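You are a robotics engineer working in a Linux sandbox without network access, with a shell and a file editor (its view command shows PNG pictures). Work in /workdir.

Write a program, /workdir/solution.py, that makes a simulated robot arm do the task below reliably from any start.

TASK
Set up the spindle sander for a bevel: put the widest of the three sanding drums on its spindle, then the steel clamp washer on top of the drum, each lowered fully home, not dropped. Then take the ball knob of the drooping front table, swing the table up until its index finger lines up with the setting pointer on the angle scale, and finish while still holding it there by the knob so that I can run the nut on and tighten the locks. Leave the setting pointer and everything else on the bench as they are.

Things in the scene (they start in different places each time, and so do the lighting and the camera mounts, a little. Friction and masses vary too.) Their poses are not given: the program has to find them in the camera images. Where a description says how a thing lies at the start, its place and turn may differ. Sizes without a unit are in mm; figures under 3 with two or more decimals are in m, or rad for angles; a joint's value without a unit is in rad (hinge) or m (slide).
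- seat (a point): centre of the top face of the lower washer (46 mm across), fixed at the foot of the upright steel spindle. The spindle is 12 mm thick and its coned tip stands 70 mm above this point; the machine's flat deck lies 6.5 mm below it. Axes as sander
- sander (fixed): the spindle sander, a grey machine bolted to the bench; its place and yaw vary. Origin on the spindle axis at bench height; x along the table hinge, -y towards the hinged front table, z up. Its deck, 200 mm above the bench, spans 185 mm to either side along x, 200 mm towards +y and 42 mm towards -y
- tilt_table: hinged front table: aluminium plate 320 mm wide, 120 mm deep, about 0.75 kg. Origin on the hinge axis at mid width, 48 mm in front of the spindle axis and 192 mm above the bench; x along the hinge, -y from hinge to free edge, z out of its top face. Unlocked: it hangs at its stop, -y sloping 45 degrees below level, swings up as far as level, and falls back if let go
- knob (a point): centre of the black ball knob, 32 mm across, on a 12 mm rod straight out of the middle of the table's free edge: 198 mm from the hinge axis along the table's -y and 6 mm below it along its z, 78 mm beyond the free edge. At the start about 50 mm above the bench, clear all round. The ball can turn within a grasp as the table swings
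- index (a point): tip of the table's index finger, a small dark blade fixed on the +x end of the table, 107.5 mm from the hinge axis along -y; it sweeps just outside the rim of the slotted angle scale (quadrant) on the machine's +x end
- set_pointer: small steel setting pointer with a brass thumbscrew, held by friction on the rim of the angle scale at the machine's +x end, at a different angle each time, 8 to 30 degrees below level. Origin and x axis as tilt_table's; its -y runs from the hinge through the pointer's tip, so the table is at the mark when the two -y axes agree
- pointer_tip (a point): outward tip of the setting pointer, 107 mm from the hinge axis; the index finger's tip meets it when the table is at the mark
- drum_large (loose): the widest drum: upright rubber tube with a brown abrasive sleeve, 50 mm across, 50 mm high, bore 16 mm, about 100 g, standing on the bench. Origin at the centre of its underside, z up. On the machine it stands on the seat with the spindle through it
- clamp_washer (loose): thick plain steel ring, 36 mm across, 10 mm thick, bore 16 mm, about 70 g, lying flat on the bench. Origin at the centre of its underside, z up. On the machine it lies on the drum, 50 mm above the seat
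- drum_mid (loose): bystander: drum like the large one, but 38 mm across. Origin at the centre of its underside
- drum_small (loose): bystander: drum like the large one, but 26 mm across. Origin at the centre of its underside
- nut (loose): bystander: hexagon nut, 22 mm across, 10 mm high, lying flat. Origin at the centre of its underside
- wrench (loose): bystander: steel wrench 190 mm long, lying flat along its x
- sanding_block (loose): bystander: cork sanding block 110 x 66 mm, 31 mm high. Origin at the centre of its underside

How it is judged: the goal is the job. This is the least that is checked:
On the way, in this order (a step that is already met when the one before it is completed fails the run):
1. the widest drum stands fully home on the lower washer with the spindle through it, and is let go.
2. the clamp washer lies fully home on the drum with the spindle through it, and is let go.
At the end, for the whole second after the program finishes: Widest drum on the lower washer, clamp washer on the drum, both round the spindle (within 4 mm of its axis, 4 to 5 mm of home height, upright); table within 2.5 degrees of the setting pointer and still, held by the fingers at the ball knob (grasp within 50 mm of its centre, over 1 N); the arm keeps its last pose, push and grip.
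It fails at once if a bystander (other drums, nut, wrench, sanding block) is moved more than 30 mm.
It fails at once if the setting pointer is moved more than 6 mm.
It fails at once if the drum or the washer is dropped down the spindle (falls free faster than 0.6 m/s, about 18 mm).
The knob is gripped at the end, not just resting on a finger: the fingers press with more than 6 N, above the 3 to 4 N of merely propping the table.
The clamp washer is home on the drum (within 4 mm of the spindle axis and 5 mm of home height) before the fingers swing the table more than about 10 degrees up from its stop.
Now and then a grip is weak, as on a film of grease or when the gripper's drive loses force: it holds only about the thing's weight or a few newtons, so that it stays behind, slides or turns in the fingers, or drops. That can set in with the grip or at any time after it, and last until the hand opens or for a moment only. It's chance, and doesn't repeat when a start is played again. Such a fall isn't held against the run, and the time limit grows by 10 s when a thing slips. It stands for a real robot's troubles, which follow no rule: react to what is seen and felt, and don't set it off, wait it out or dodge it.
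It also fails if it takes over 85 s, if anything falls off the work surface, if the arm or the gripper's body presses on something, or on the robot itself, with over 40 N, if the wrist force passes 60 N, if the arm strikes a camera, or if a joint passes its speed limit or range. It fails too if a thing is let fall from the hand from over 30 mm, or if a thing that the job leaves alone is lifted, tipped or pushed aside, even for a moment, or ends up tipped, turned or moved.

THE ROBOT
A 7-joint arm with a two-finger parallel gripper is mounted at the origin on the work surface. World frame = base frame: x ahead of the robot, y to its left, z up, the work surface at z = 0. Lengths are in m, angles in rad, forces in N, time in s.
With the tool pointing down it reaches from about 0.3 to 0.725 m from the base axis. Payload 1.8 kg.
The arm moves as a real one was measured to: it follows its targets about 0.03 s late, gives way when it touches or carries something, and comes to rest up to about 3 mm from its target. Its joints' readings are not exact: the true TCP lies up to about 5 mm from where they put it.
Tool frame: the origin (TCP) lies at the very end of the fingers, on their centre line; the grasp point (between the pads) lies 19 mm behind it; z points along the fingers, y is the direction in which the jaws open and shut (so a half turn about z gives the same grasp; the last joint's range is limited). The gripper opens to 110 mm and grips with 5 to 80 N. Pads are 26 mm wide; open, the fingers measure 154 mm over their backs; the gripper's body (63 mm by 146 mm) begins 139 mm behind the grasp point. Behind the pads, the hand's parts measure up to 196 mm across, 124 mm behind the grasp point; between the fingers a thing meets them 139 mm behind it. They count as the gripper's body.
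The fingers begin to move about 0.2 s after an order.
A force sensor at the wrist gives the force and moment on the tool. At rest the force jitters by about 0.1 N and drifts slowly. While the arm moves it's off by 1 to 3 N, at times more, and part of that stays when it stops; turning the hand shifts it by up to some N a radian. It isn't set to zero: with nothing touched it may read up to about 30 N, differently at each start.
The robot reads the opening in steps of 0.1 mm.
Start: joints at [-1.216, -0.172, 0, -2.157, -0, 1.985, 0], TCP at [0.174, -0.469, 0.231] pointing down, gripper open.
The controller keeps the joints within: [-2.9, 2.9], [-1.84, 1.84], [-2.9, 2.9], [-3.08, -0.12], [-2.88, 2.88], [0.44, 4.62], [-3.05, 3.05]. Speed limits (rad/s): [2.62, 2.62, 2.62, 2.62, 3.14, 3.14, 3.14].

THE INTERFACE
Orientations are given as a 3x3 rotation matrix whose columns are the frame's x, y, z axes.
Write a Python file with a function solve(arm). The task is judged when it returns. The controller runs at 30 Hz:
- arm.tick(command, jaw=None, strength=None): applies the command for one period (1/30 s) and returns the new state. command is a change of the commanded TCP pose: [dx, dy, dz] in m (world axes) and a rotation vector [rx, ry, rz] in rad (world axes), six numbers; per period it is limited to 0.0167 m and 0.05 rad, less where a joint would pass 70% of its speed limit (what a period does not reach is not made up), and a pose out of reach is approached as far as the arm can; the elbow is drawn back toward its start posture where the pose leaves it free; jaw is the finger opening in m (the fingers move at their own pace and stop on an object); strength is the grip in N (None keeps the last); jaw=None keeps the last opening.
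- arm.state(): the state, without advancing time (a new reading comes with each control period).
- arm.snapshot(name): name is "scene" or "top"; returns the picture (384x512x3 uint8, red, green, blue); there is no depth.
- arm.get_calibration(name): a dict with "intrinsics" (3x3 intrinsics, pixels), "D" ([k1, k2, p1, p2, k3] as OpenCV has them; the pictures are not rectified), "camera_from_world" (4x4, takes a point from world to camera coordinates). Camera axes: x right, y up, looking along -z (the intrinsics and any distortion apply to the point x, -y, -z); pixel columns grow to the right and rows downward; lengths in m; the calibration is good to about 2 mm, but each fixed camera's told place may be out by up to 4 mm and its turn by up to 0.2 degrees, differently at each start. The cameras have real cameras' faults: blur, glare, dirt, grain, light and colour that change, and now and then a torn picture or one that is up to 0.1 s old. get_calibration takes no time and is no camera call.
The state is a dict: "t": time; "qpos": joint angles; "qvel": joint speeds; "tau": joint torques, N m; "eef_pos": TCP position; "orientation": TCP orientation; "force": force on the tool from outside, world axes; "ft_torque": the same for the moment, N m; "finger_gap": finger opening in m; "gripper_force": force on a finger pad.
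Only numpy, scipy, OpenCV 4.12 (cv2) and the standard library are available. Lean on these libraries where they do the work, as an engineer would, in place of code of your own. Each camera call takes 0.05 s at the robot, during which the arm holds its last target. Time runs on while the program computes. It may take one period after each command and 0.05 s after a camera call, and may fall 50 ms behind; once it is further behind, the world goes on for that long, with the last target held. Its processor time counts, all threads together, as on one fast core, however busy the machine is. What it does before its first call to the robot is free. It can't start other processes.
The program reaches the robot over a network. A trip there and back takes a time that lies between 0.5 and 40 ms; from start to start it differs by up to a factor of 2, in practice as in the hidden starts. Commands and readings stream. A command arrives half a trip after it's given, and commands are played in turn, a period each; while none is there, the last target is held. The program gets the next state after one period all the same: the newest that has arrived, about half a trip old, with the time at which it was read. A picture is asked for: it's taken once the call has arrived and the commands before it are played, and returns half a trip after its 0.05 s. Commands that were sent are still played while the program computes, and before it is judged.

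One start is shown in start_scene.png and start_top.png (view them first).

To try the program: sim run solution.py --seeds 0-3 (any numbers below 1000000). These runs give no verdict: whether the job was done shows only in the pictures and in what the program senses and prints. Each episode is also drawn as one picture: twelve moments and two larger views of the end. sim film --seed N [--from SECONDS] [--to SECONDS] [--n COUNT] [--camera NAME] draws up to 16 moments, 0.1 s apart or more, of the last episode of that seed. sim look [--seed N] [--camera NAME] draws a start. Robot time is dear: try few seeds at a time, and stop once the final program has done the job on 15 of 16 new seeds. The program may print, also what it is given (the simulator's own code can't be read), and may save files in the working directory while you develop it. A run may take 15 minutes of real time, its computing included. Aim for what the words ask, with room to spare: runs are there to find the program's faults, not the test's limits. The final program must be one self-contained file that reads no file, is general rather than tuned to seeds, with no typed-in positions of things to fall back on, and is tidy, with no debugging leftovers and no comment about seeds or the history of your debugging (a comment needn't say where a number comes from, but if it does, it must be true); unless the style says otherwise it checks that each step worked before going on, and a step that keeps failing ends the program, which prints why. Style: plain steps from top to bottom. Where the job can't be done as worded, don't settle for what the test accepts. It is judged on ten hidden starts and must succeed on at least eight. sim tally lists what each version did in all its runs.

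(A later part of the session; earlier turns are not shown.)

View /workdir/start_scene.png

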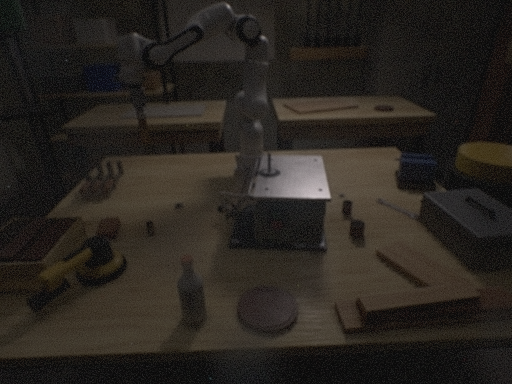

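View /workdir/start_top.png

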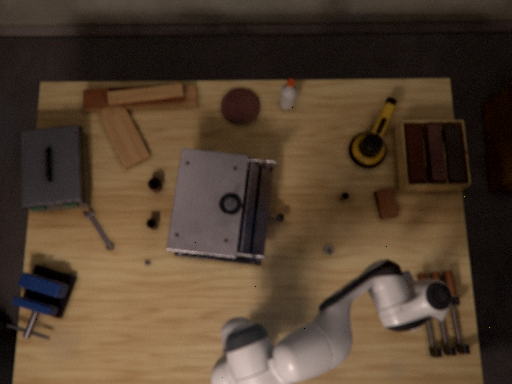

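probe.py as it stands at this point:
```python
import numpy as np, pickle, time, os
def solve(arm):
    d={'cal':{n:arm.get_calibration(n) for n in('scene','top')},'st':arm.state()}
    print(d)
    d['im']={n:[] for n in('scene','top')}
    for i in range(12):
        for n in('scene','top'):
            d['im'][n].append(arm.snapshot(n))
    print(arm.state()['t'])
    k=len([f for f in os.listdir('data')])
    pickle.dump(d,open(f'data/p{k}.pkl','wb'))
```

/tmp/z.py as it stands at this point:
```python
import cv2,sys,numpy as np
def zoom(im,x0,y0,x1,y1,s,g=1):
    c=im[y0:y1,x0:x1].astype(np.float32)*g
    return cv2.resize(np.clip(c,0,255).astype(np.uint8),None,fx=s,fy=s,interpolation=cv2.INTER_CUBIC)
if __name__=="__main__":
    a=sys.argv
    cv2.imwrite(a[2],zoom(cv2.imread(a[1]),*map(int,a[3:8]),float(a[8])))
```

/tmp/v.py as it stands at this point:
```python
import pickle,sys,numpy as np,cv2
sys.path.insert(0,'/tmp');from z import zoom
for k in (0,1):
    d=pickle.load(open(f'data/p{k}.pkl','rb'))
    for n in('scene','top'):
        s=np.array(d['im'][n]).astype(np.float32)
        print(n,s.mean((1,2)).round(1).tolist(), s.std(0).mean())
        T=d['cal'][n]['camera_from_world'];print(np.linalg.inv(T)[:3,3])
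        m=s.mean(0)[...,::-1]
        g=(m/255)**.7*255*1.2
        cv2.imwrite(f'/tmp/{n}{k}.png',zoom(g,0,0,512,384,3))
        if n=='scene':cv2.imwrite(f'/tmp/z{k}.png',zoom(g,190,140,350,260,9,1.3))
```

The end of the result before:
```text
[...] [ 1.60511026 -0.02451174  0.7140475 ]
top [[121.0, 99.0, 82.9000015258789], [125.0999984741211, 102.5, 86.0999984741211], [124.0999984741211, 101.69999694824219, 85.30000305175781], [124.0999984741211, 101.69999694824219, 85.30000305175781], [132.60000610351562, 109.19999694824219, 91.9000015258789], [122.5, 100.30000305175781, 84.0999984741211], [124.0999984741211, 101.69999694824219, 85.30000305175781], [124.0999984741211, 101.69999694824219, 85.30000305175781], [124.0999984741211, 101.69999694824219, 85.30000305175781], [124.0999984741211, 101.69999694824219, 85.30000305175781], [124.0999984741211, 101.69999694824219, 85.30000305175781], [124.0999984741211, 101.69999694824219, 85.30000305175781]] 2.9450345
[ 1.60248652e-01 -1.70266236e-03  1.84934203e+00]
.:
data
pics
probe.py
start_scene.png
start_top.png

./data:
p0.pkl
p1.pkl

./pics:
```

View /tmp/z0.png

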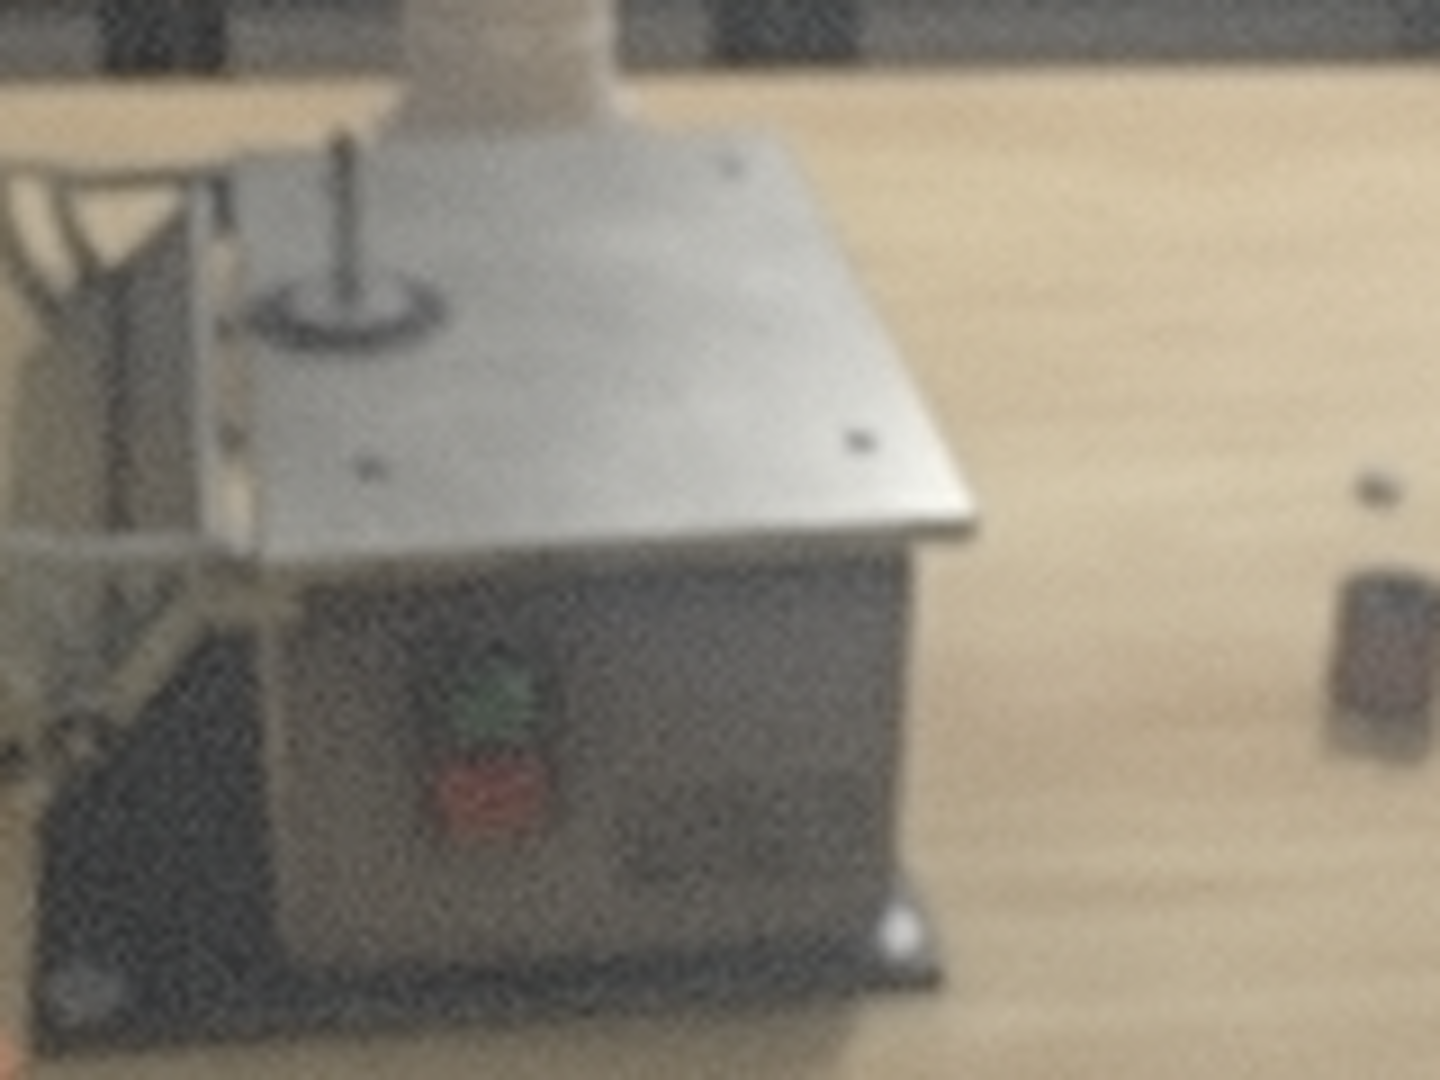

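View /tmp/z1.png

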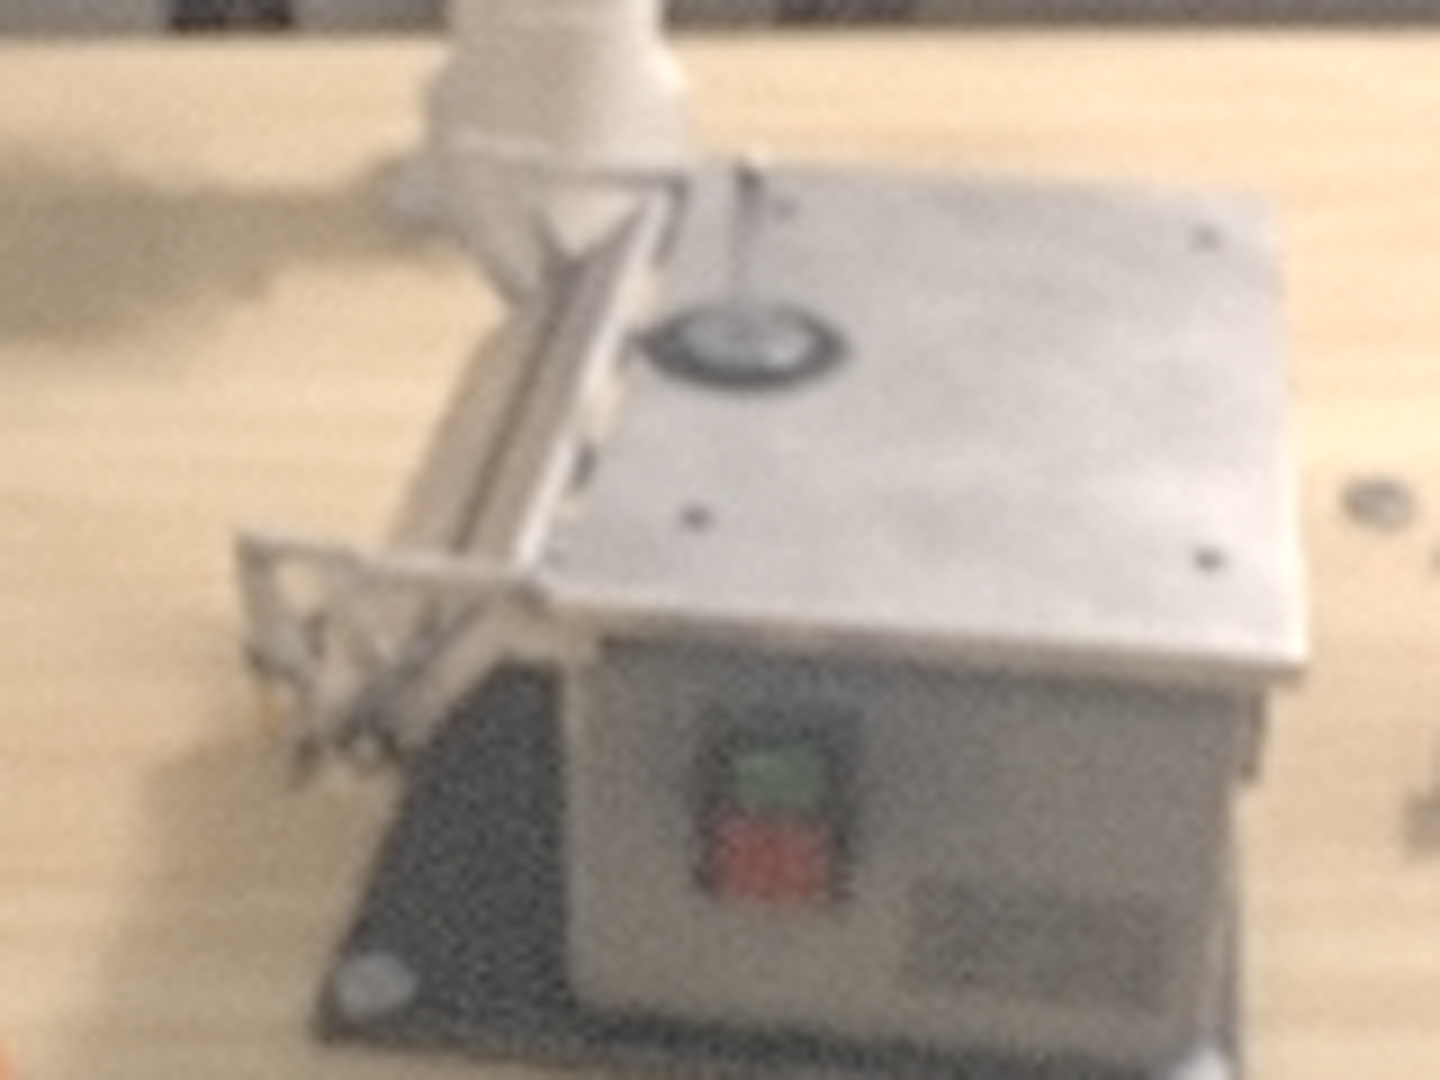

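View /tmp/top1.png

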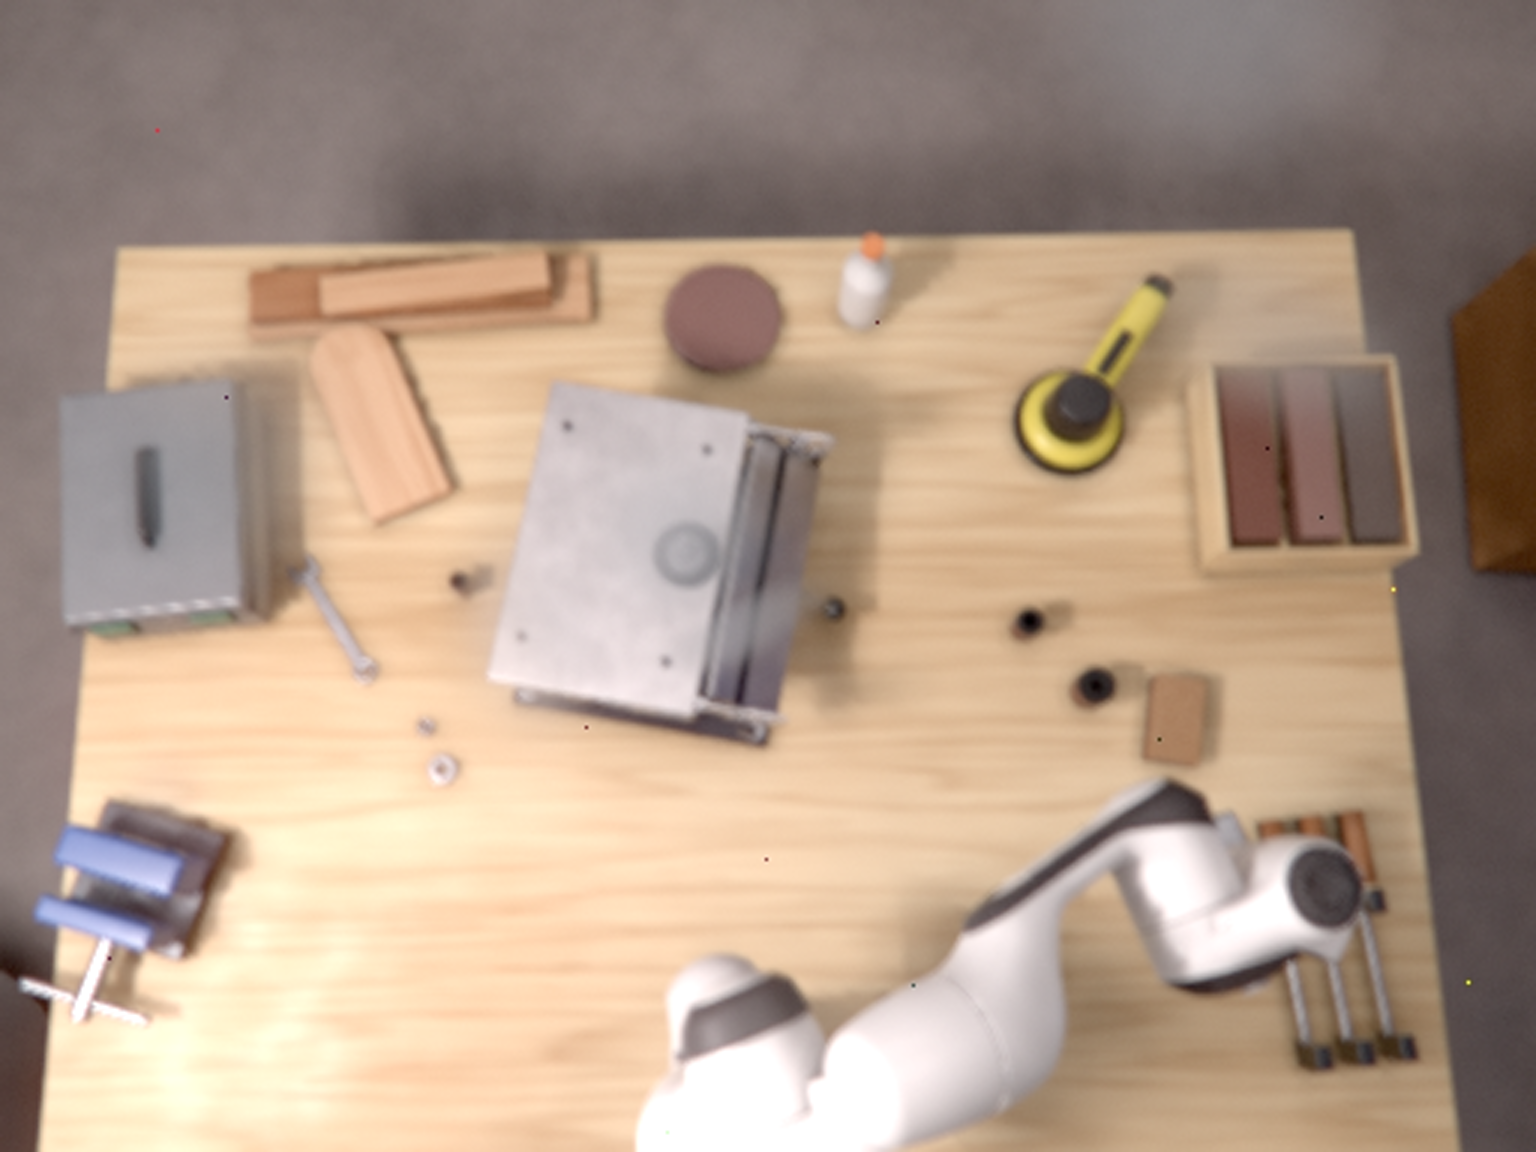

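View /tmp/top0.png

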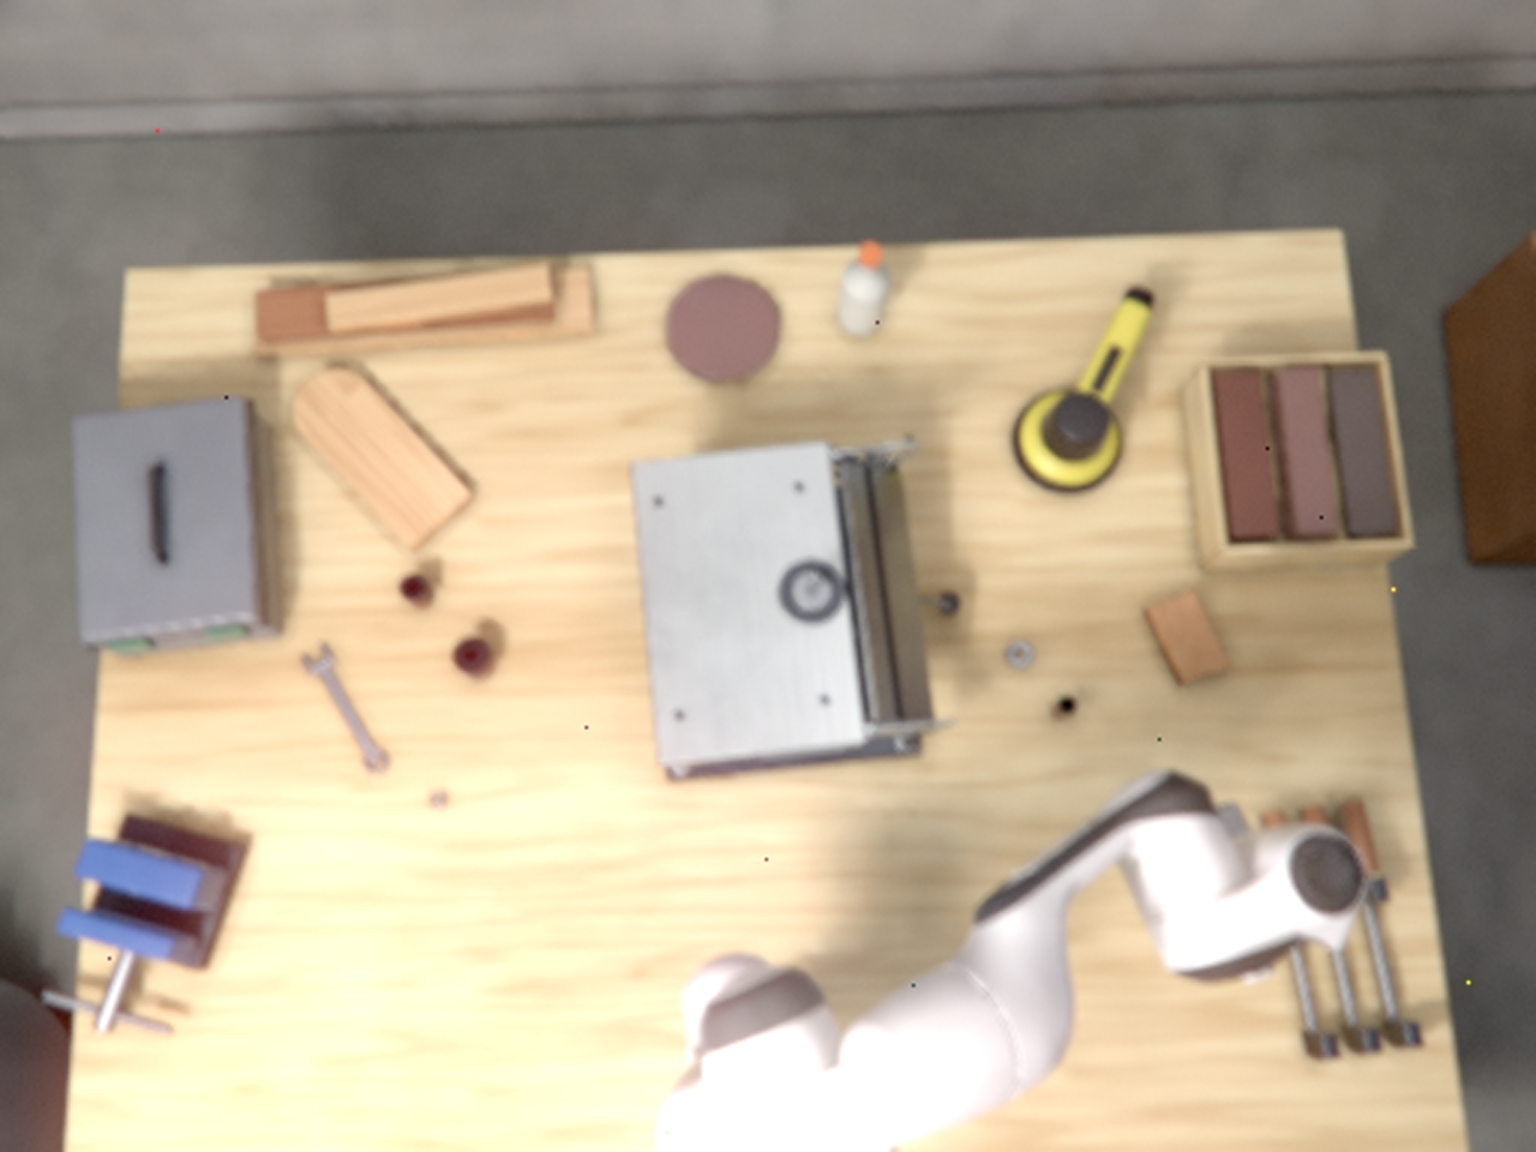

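```bash
cd /workdir; sim look --seed 1; sim look --seed 1 --camera foo; sim look --seed 1 --camera scene; sim film --seed 1 --n 2; ls -la pics; python3 -c "
import cv2,glob
for f in glob.glob('pics/*'): print(f,cv2.imread(f).shape)"
```

```text
picture: /workdir/pics/look_1.png
picture: /workdir/pics/look_3.png
picture: /workdir/pics/part_0_1.png
total 1168
drwxr-xr-x 2 agent agent   4096 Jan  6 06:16 .
drwxr-xr-x 4 agent agent   4096 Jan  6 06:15 ..
-rw-r--r-- 1 agent agent 352835 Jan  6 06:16 look_1.png
-rw-r--r-- 1 agent agent 352835 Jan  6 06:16 look_3.png
-rw-r--r-- 1 agent agent 473102 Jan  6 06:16 part_0_1.png
pics/part_0_1.png (450, 1200, 3)
pics/look_3.png (384, 512, 3)
pics/look_1.png (384, 512, 3)
refused: cameras: scene, top
```

View /workdir/pics/part_0_1.png

View /workdir/pics/look_1.png

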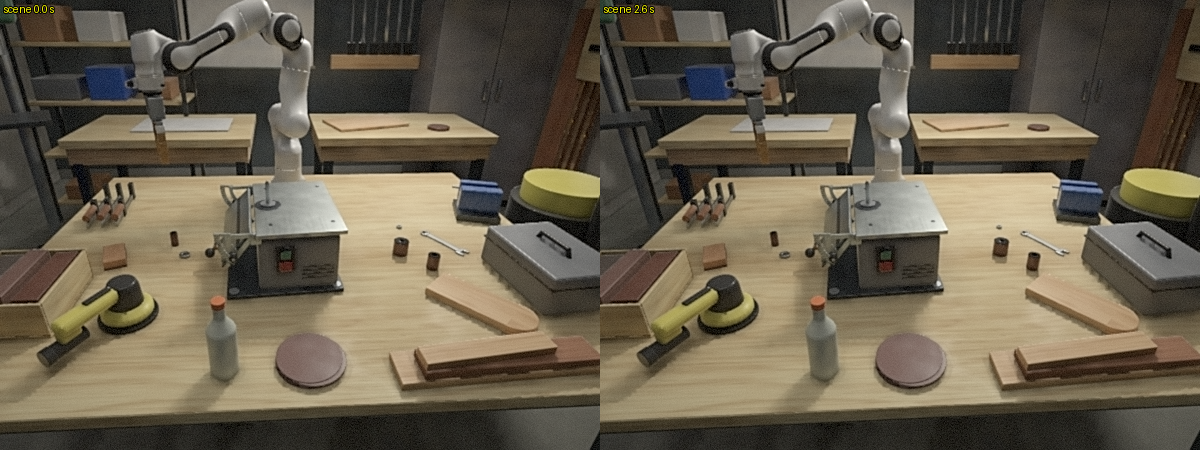

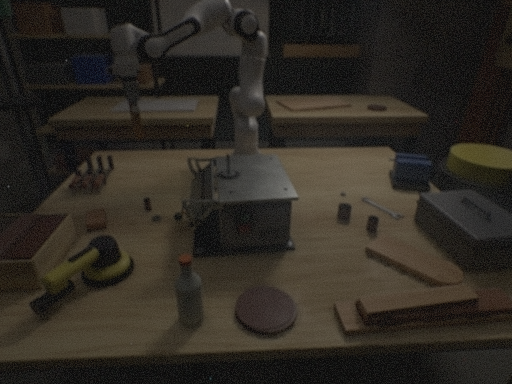

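```bash
cd /workdir; sim film --seed 0 --n 1;sim film --seed 1 --n 1 --camera top; sim film --seed 1 --n 1 --camera foo;  python3 -c "
import cv2,glob
for f in glob.glob('pics/*'): print(f,cv2.imread(f).shape)"
cat > probe.py <<'E'
import numpy as np, pickle
def solve(arm):
    d={'cal':{n:arm.get_calibration(n) for n in('scene','top')},'st':arm.state()}
    d['im']={n:[] for n in('scene','top')}
    for i in range(10):
        d['im']['top'].append(arm.snapshot('top'))
        for j in range(5):
            d['im']['scene'].append(arm.snapshot('scene'))
    k='%05d'%(abs(d['cal']['top']['camera_from_world'][1,3])*1e8%1e5)
    print(k,arm.state()['t'])
    pickle.dump(d,open(f'data/k{k}.pkl','wb'))
E
rm data/*; time sim run probe.py --seeds 0-11 | tee probe.log | grep -v -e peaks -e printed; ls pics
```

```text
picture: /workdir/pics/part_1_0.png
picture: /workdir/pics/part_2_1.png
pics/part_0_1.png (450, 1200, 3)
pics/look_3.png (384, 512, 3)
pics/part_2_1.png (450, 1200, 3)
pics/look_1.png (384, 512, 3)
pics/part_1_0.png (450, 1200, 3)
seed 0: ran (4.49 s)
    86384 3.1917
seed 1: ran (4.44 s)
    35733 3.1417
seed 2: ran (4.53 s)
    86214 3.225
seed 3: ran (4.45 s)
    58681 3.15
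seed 4: ran (4.46 s)
    15452 3.1583
seed 5: ran (4.45 s)
    08254 3.15
seed 6: ran (4.56 s, 0.07 s of it while the program computed)
    11961 3.1917
seed 7: ran (4.47 s)
    29690 3.1667
seed 8: ran (4.53 s)
    60859 3.2333
seed 9: ran (4.51 s)
    48674 3.2083
seed 10: ran (4.45 s)
    47483 3.15
seed 11: ran (4.54 s)
    24146 3.2417
12 run
look_1.png
look_3.png
part_0_1.png
part_1_0.png
part_2_1.png
refused: cameras: scene, top

real	2m5.488s
user	0m0.041s
sys	0m0.016s
```

```bash
cd /workdir; python3 - <<'E'
import re,os
t=open('probe.log').read()
for s,k in re.findall(r'seed (\d+):.*?\n.*?\n.*?\n\s+(\d+)',t): os.rename(f'data/k{k}.pkl',f'data/s{s}.pkl')
E
ls data; python3 /tmp/z.py pics/part_0_1.png /tmp/a.png 190 170 290 300 10 1.3
cat > /tmp/v.py <<'E'
import pickle,sys,numpy as np,cv2
sys.path.insert(0,'/tmp');from z import zoom
A=[];B=[]
for k in range(12):
    d=pickle.load(open(f'data/s{k}.pkl','rb'))
    m=np.array(d['im']['scene']).astype(np.float32).mean(0)[...,::-1]
    c=m[140:260,170:330]; c=c/np.percentile(c,99)*255
    A.append(zoom(c,0,0,160,120,3))
    m=np.array(d['im']['top']).astype(np.float32).mean(0)[...,::-1]
    B.append(zoom(m,80,110,420,300,2))
cv2.imwrite('/tmp/A.png',np.vstack([np.hstack(A[i:i+4]) for i in range(0,12,4)]))
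cv2.imwrite('/tmp/B.png',np.vstack([np.hstack(B[i:i+3]) for i in range(0,12,3)]))
E
python3 /tmp/v.py
```

View /tmp/a.png

View /tmp/A.png

View /tmp/B.png

```text
s0.pkl
s1.pkl
s10.pkl
s11.pkl
s2.pkl
s3.pkl
s4.pkl
s5.pkl
s6.pkl
s7.pkl
s8.pkl
s9.pkl
```

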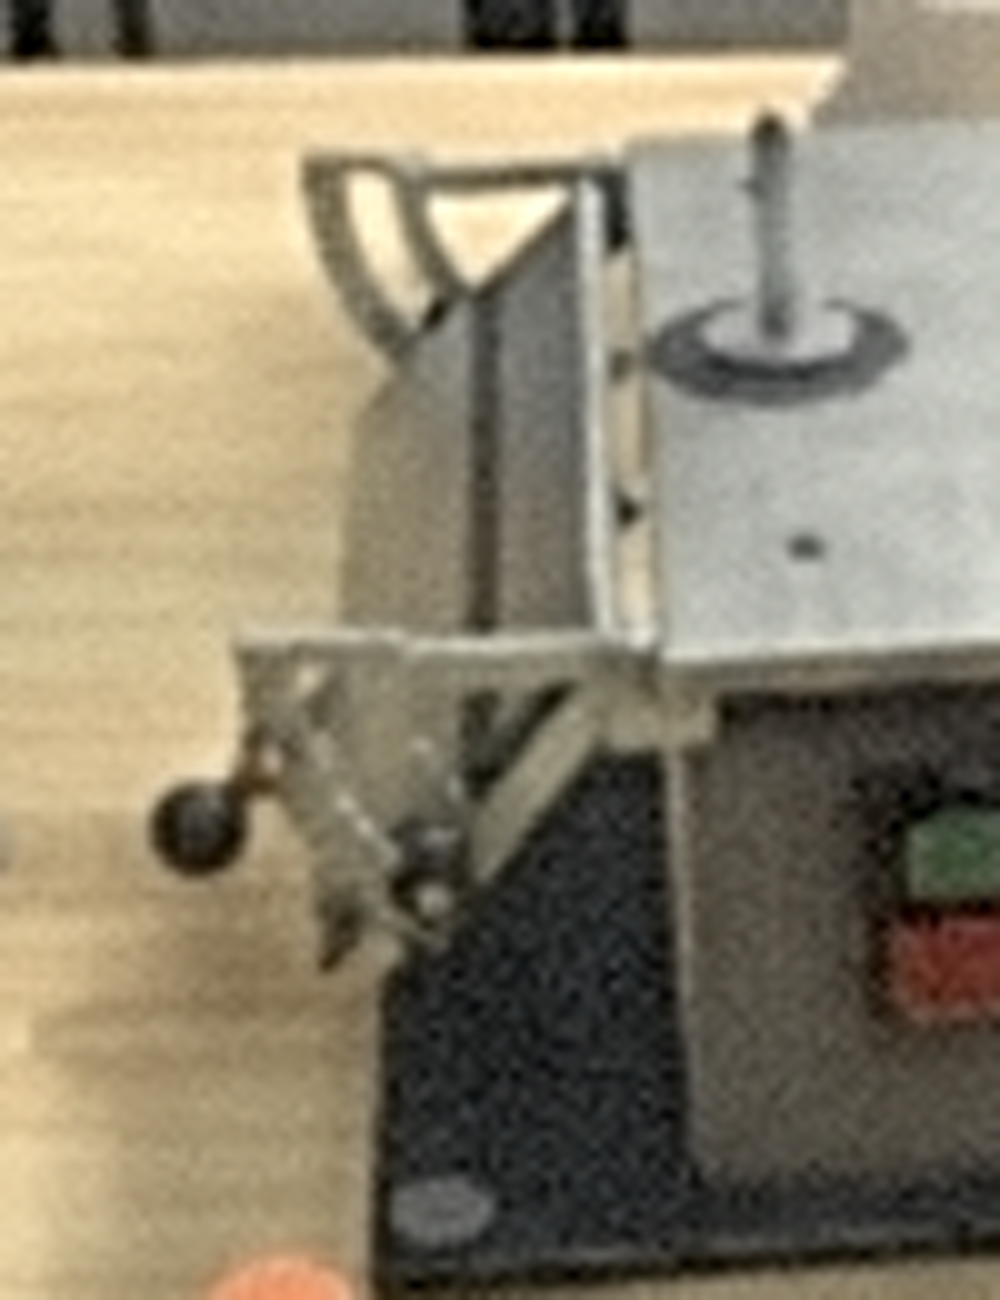

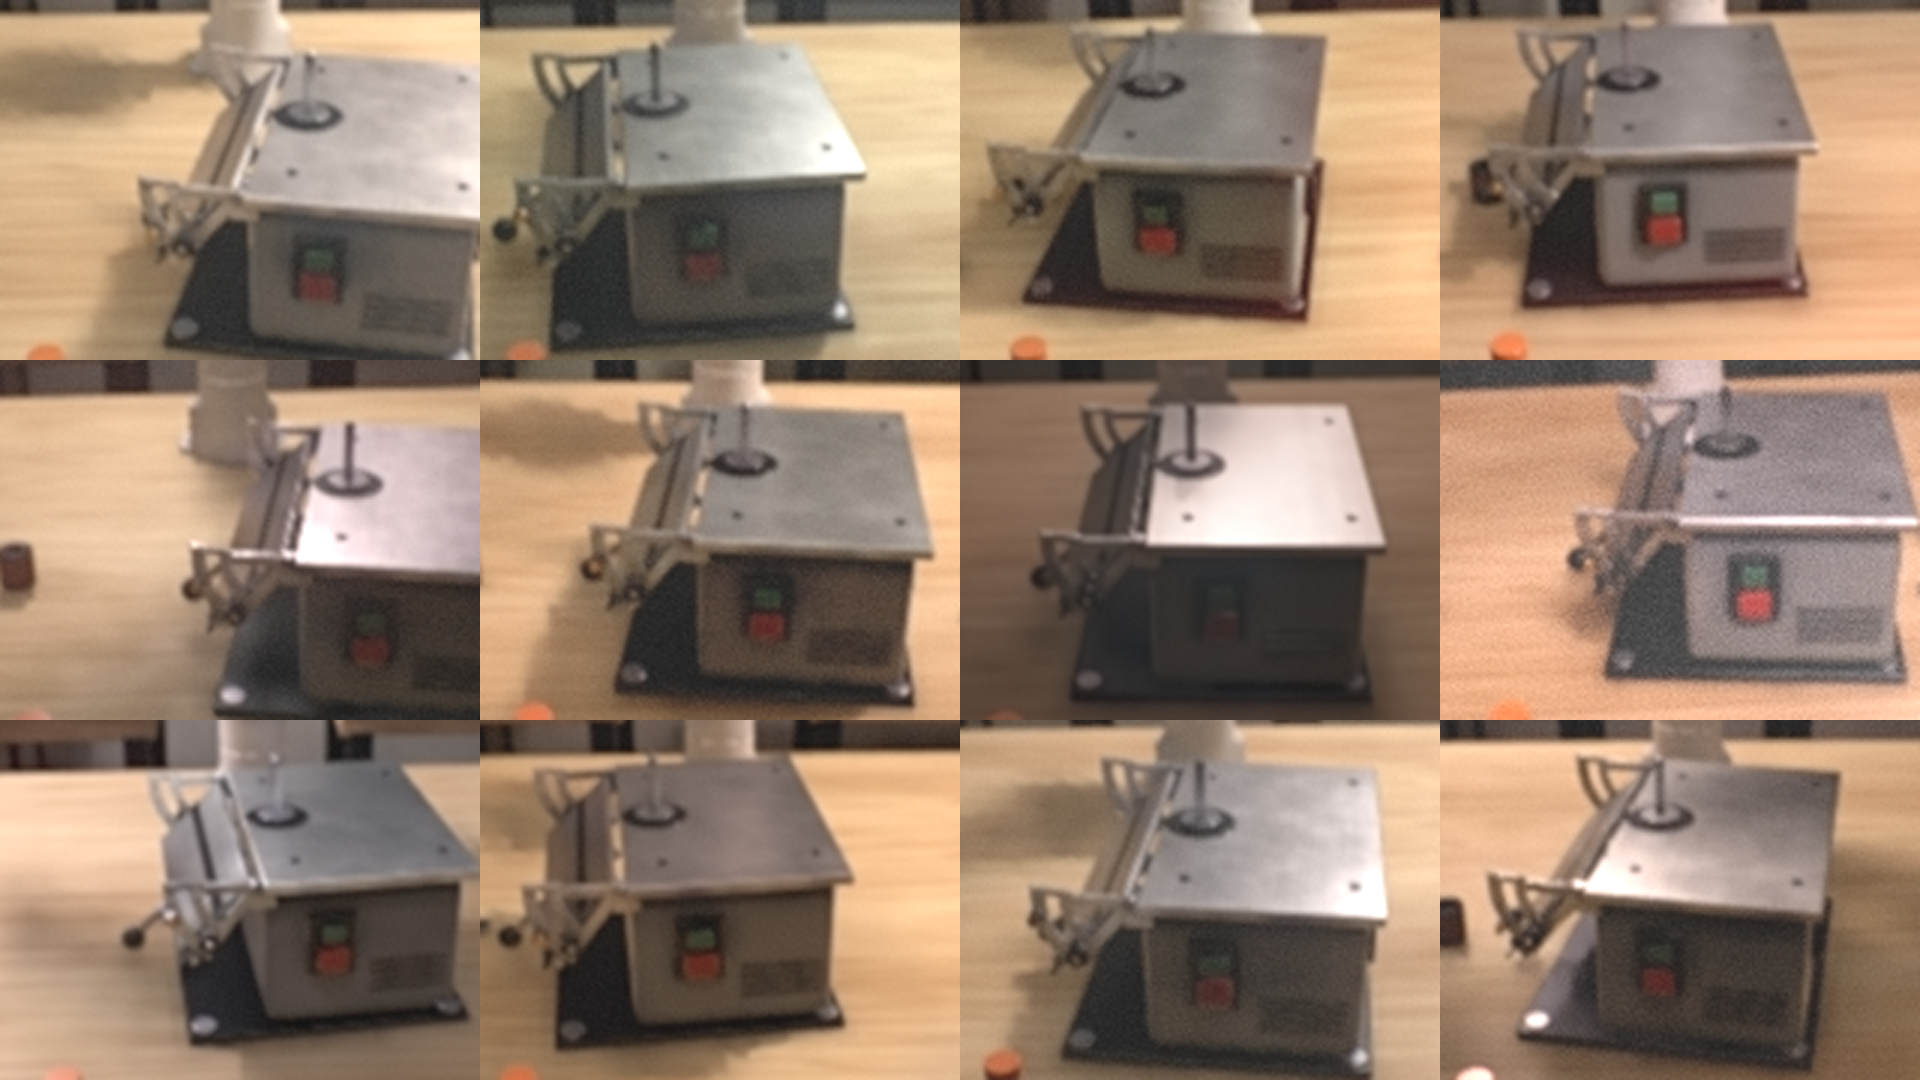

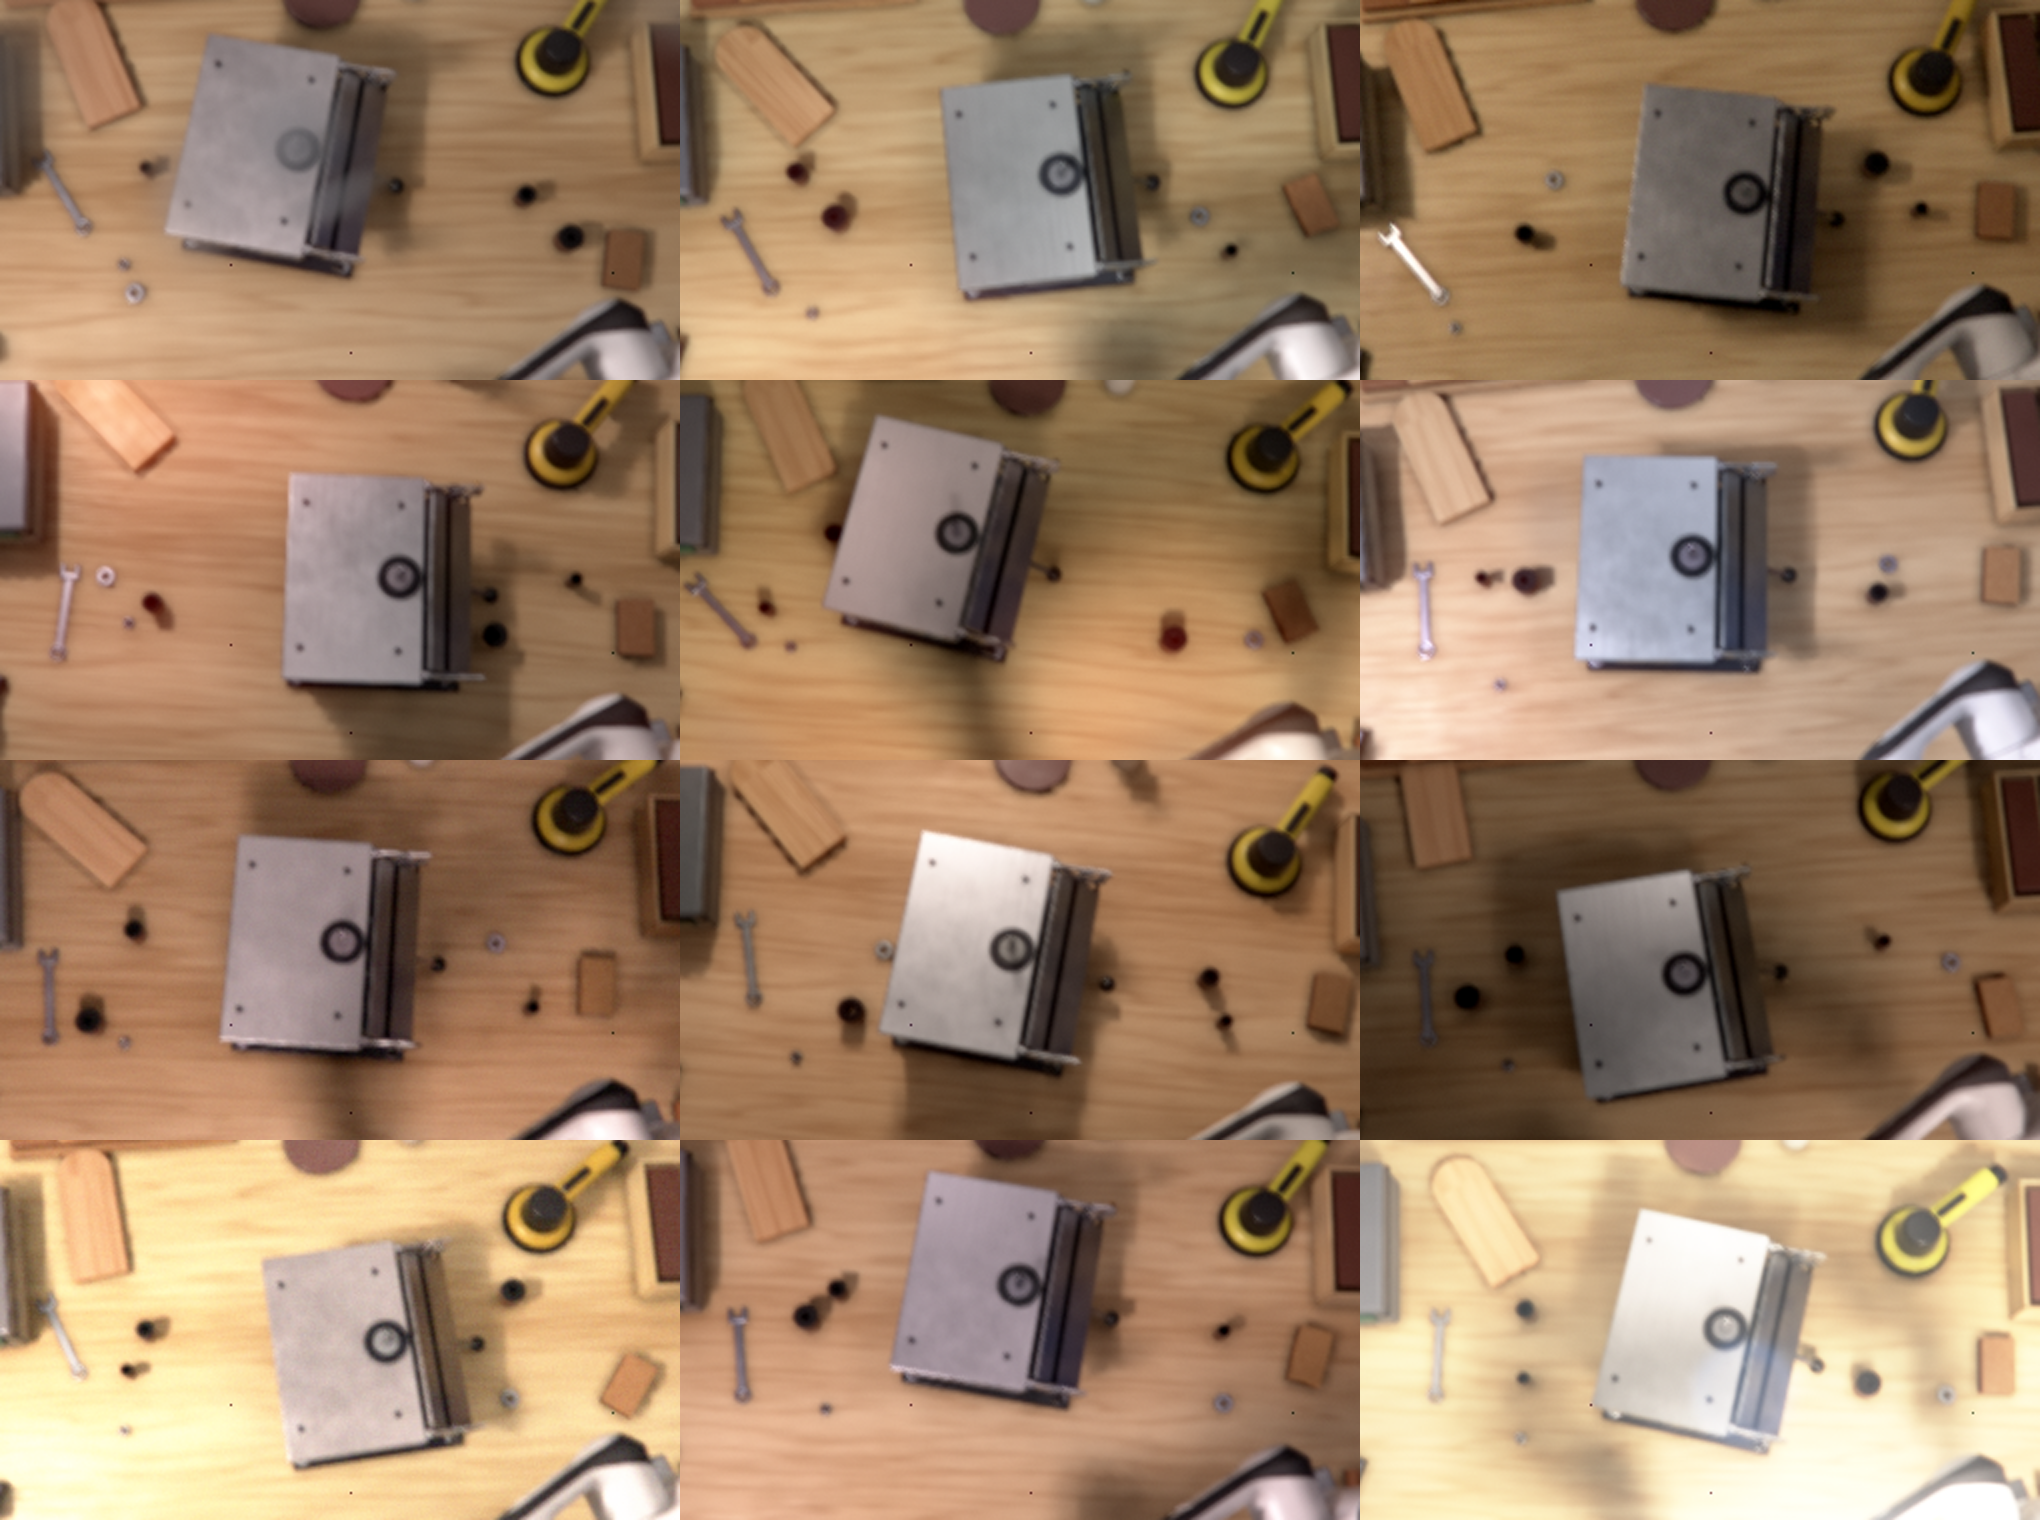

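```bash
mkdir -p /workdir/dev; cd /workdir/dev; cat > base.py <<'E'
import pickle,numpy as np,cv2
from scipy import ndimage,optimize
from scipy.spatial.transform import Rotation as Rot
class Camera:
    def __init__(s,c):
        s.K,s.D=np.array(c['intrinsics']),np.array(c['D'])
        T=np.diag([1,-1,-1,1.])@c['camera_from_world']
        s.R,s.t=T[:3,:3],T[:3,3]; s.pos=-s.R.T@s.t
    def project(s,P):
        P=np.asarray(P,float); c=P@s.R.T+s.t
        n=c[...,:2]/c[...,2:]; r2=(n**2).sum(-1,keepdims=True)
        return n*(1+r2*(s.D[0]+r2*(s.D[1]+r2*s.D[4])))*[s.K[0,0],s.K[1,1]]+s.K[:2,2]
    def sample(s,im,P,interp=cv2.INTER_CUBIC):
        uv=s.project(P).astype(np.float32)
        return cv2.remap(im,uv,None,interp,borderMode=cv2.BORDER_REPLICATE)
def load(k):
    d=pickle.load(open(f'/workdir/data/s{k}.pkl','rb'))
    return {n:Camera(d['cal'][n]) for n in d['cal']},{n:np.array(d['im'][n]).astype(np.float32).mean(0) for n in d['im']},d
def pose_pts(p,P):
    c,s=np.cos(p[2]),np.sin(p[2])
    return np.asarray(P)@np.array([[c,s,0],[-s,c,0],[0,0,1]])+[p[0],p[1],0]
def grid(o,u,v,a,b):
    return np.array(o)+a[:,None,None]*np.array(u)+b[None,:,None]*np.array(v)
def save(n,im): cv2.imwrite(f'/tmp/{n}.png',np.clip(im,0,255).astype(np.uint8)[...,::-1] if im.ndim==3 else np.clip(im,0,255).astype(np.uint8))
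def mont(A,n):
    A=list(A)
    while len(A)%n:A.append(A[0]*0)
    return np.vstack([np.hstack(A[i:i+n]) for i in range(0,len(A),n)])
E
cat > t1.py <<'E'
from base import *
def outline():
    C=np.array([[-.185,-.042],[.185,-.042],[.185,.2],[-.185,.2]])
    P=[];N=[]
    for i in range(4):
        a,b=C[i],C[(i+1)%4]; d=(b-a)/np.linalg.norm(b-a)
        for t in np.linspace(.05,.95,30): P.append([*(a+t*(b-a)),.2]);N.append([d[1],-d[0],0])
    return np.array(P),np.array(N)
out=[];poses={}
for k in range(12):
    cam,im,d=load(k)
    h=.004;xs=np.arange(.15,1.,h);ys=np.arange(-.45,.55,h)
    L=np.log(cam['top'].sample(im['top'],grid([0,0,.2],[1,0,0],[0,1,0],xs,ys))+8).astype(np.float32)
    grey=L[...,2]-L[...,0]; lum=L.mean(2)
    best=(-1,)
    for yaw in np.radians(np.arange(-30,31,2)):
        u,v=np.meshgrid(np.arange(-60,61)*h,np.arange(-60,61)*h,indexing='ij')
        x=u*np.cos(yaw)+v*np.sin(yaw);y=-u*np.sin(yaw)+v*np.cos(yaw)
        T=((abs(x)<.185)&(y<.2)&(y>-.13)).astype(np.float32)
        r=cv2.matchTemplate(grey,T,cv2.TM_CCOEFF_NORMED);_,m,_,l=cv2.minMaxLoc(r)
        if m>best[0]:best=(m,xs[l[1]+60],ys[l[0]+60],yaw)
    p=np.array(best[1:])
    P,N=outline();Li=np.log(im['top']+8)
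    o=np.arange(-.012,.0121,.0005)
    for it in range(3):
        S=cam['top'].sample(Li,pose_pts(p,P[:,None]+N[:,None]*o[None,:,None]))
        g=np.linalg.norm(ndimage.gaussian_filter1d(S,4,axis=1,order=1),axis=2)
        e=o[g.argmax(1)]; W=pose_pts(p,P+N*e[:,None])
        f=lambda q:((W-pose_pts(q,P))*pose_pts([0,0,q[2]],N)).sum(1)[30:]*1e3
        p=optimize.least_squares(f,p,loss='cauchy').x
    print(k,best[0],p.round(4),np.median(e.reshape(4,30),1)*1e3)
    poses[k]=p
    R=cam['top'].sample(im['top'],pose_pts(p,grid([0,0,.2],[-1,0,0],[0,-1,0],np.arange(-.24,.24,.001),np.arange(-.24,.24,.001))))
    out.append(R/R[200:300,80:160].mean((0,1))*150)
pickle.dump(poses,open('poses.pkl','wb'))
save('A',mont(out,4));save('B',cv2.resize(np.mean(out,0),None,fx=2.5,fy=2.5))
E
python3 t1.py
```

View /tmp/B.png

```text
0 0.9331320524215698 [ 0.5802  0.0639 -0.191 ] [5.00000000e-01 1.00000000e+00 1.04083409e-14 3.25000000e+00]
1 0.8484203219413757 [ 0.5271 -0.0702  0.0853] [5.00000000e-01 2.00000000e+00 1.04083409e-14 1.00000000e+00]
2 0.8751924633979797 [ 0.4932 -0.0824 -0.167 ] [ 2.5   4.25 -0.5   0.5 ]
3 0.8703807592391968 [ 0.483  -0.0898  0.046 ] [2.25000000e+00 1.50000000e+00 1.04083409e-14 3.25000000e+00]
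4 0.9044537544250488 [ 0.5684  0.1283 -0.1765] [2.00000000e+00 1.04083409e-14 1.04083409e-14 5.75000000e+00]
5 0.9279784560203552 [ 0.5218  0.0079 -0.0905] [1.04083409e-14 1.00000000e+00 1.04083409e-14 2.00000000e+00]
6 0.8842469453811646 [ 0.5226 -0.015  -0.0525] [5.00000000e-01 5.50000000e+00 1.04083409e-14 5.00000000e-01]
7 0.8910752534866333 [ 0.5008  0.0265 -0.1033] [5.00000000e-01 7.50000000e+00 1.04083409e-14 2.50000000e-01]
8 0.848266065120697 [0.4611 0.0155 0.1122] [2.50000000e+00 5.00000000e+00 1.04083409e-14 5.00000000e-01]
9 0.7742626070976257 [ 0.4822 -0.0445  0.1105] [-4.00000000e+00  1.04083409e-14 -3.00000000e+00  1.04083409e-14]
10 0.9094318747520447 [ 0.5686 -0.0074 -0.1409] [-5.00000000e-01  5.00000000e-01  1.04083409e-14  5.00000000e+00]
11 0.7853716611862183 [ 0.5046 -0.034  -0.1805] [2.50000000e-01 4.00000000e+00 1.04083409e-14 5.00000000e-01]
```

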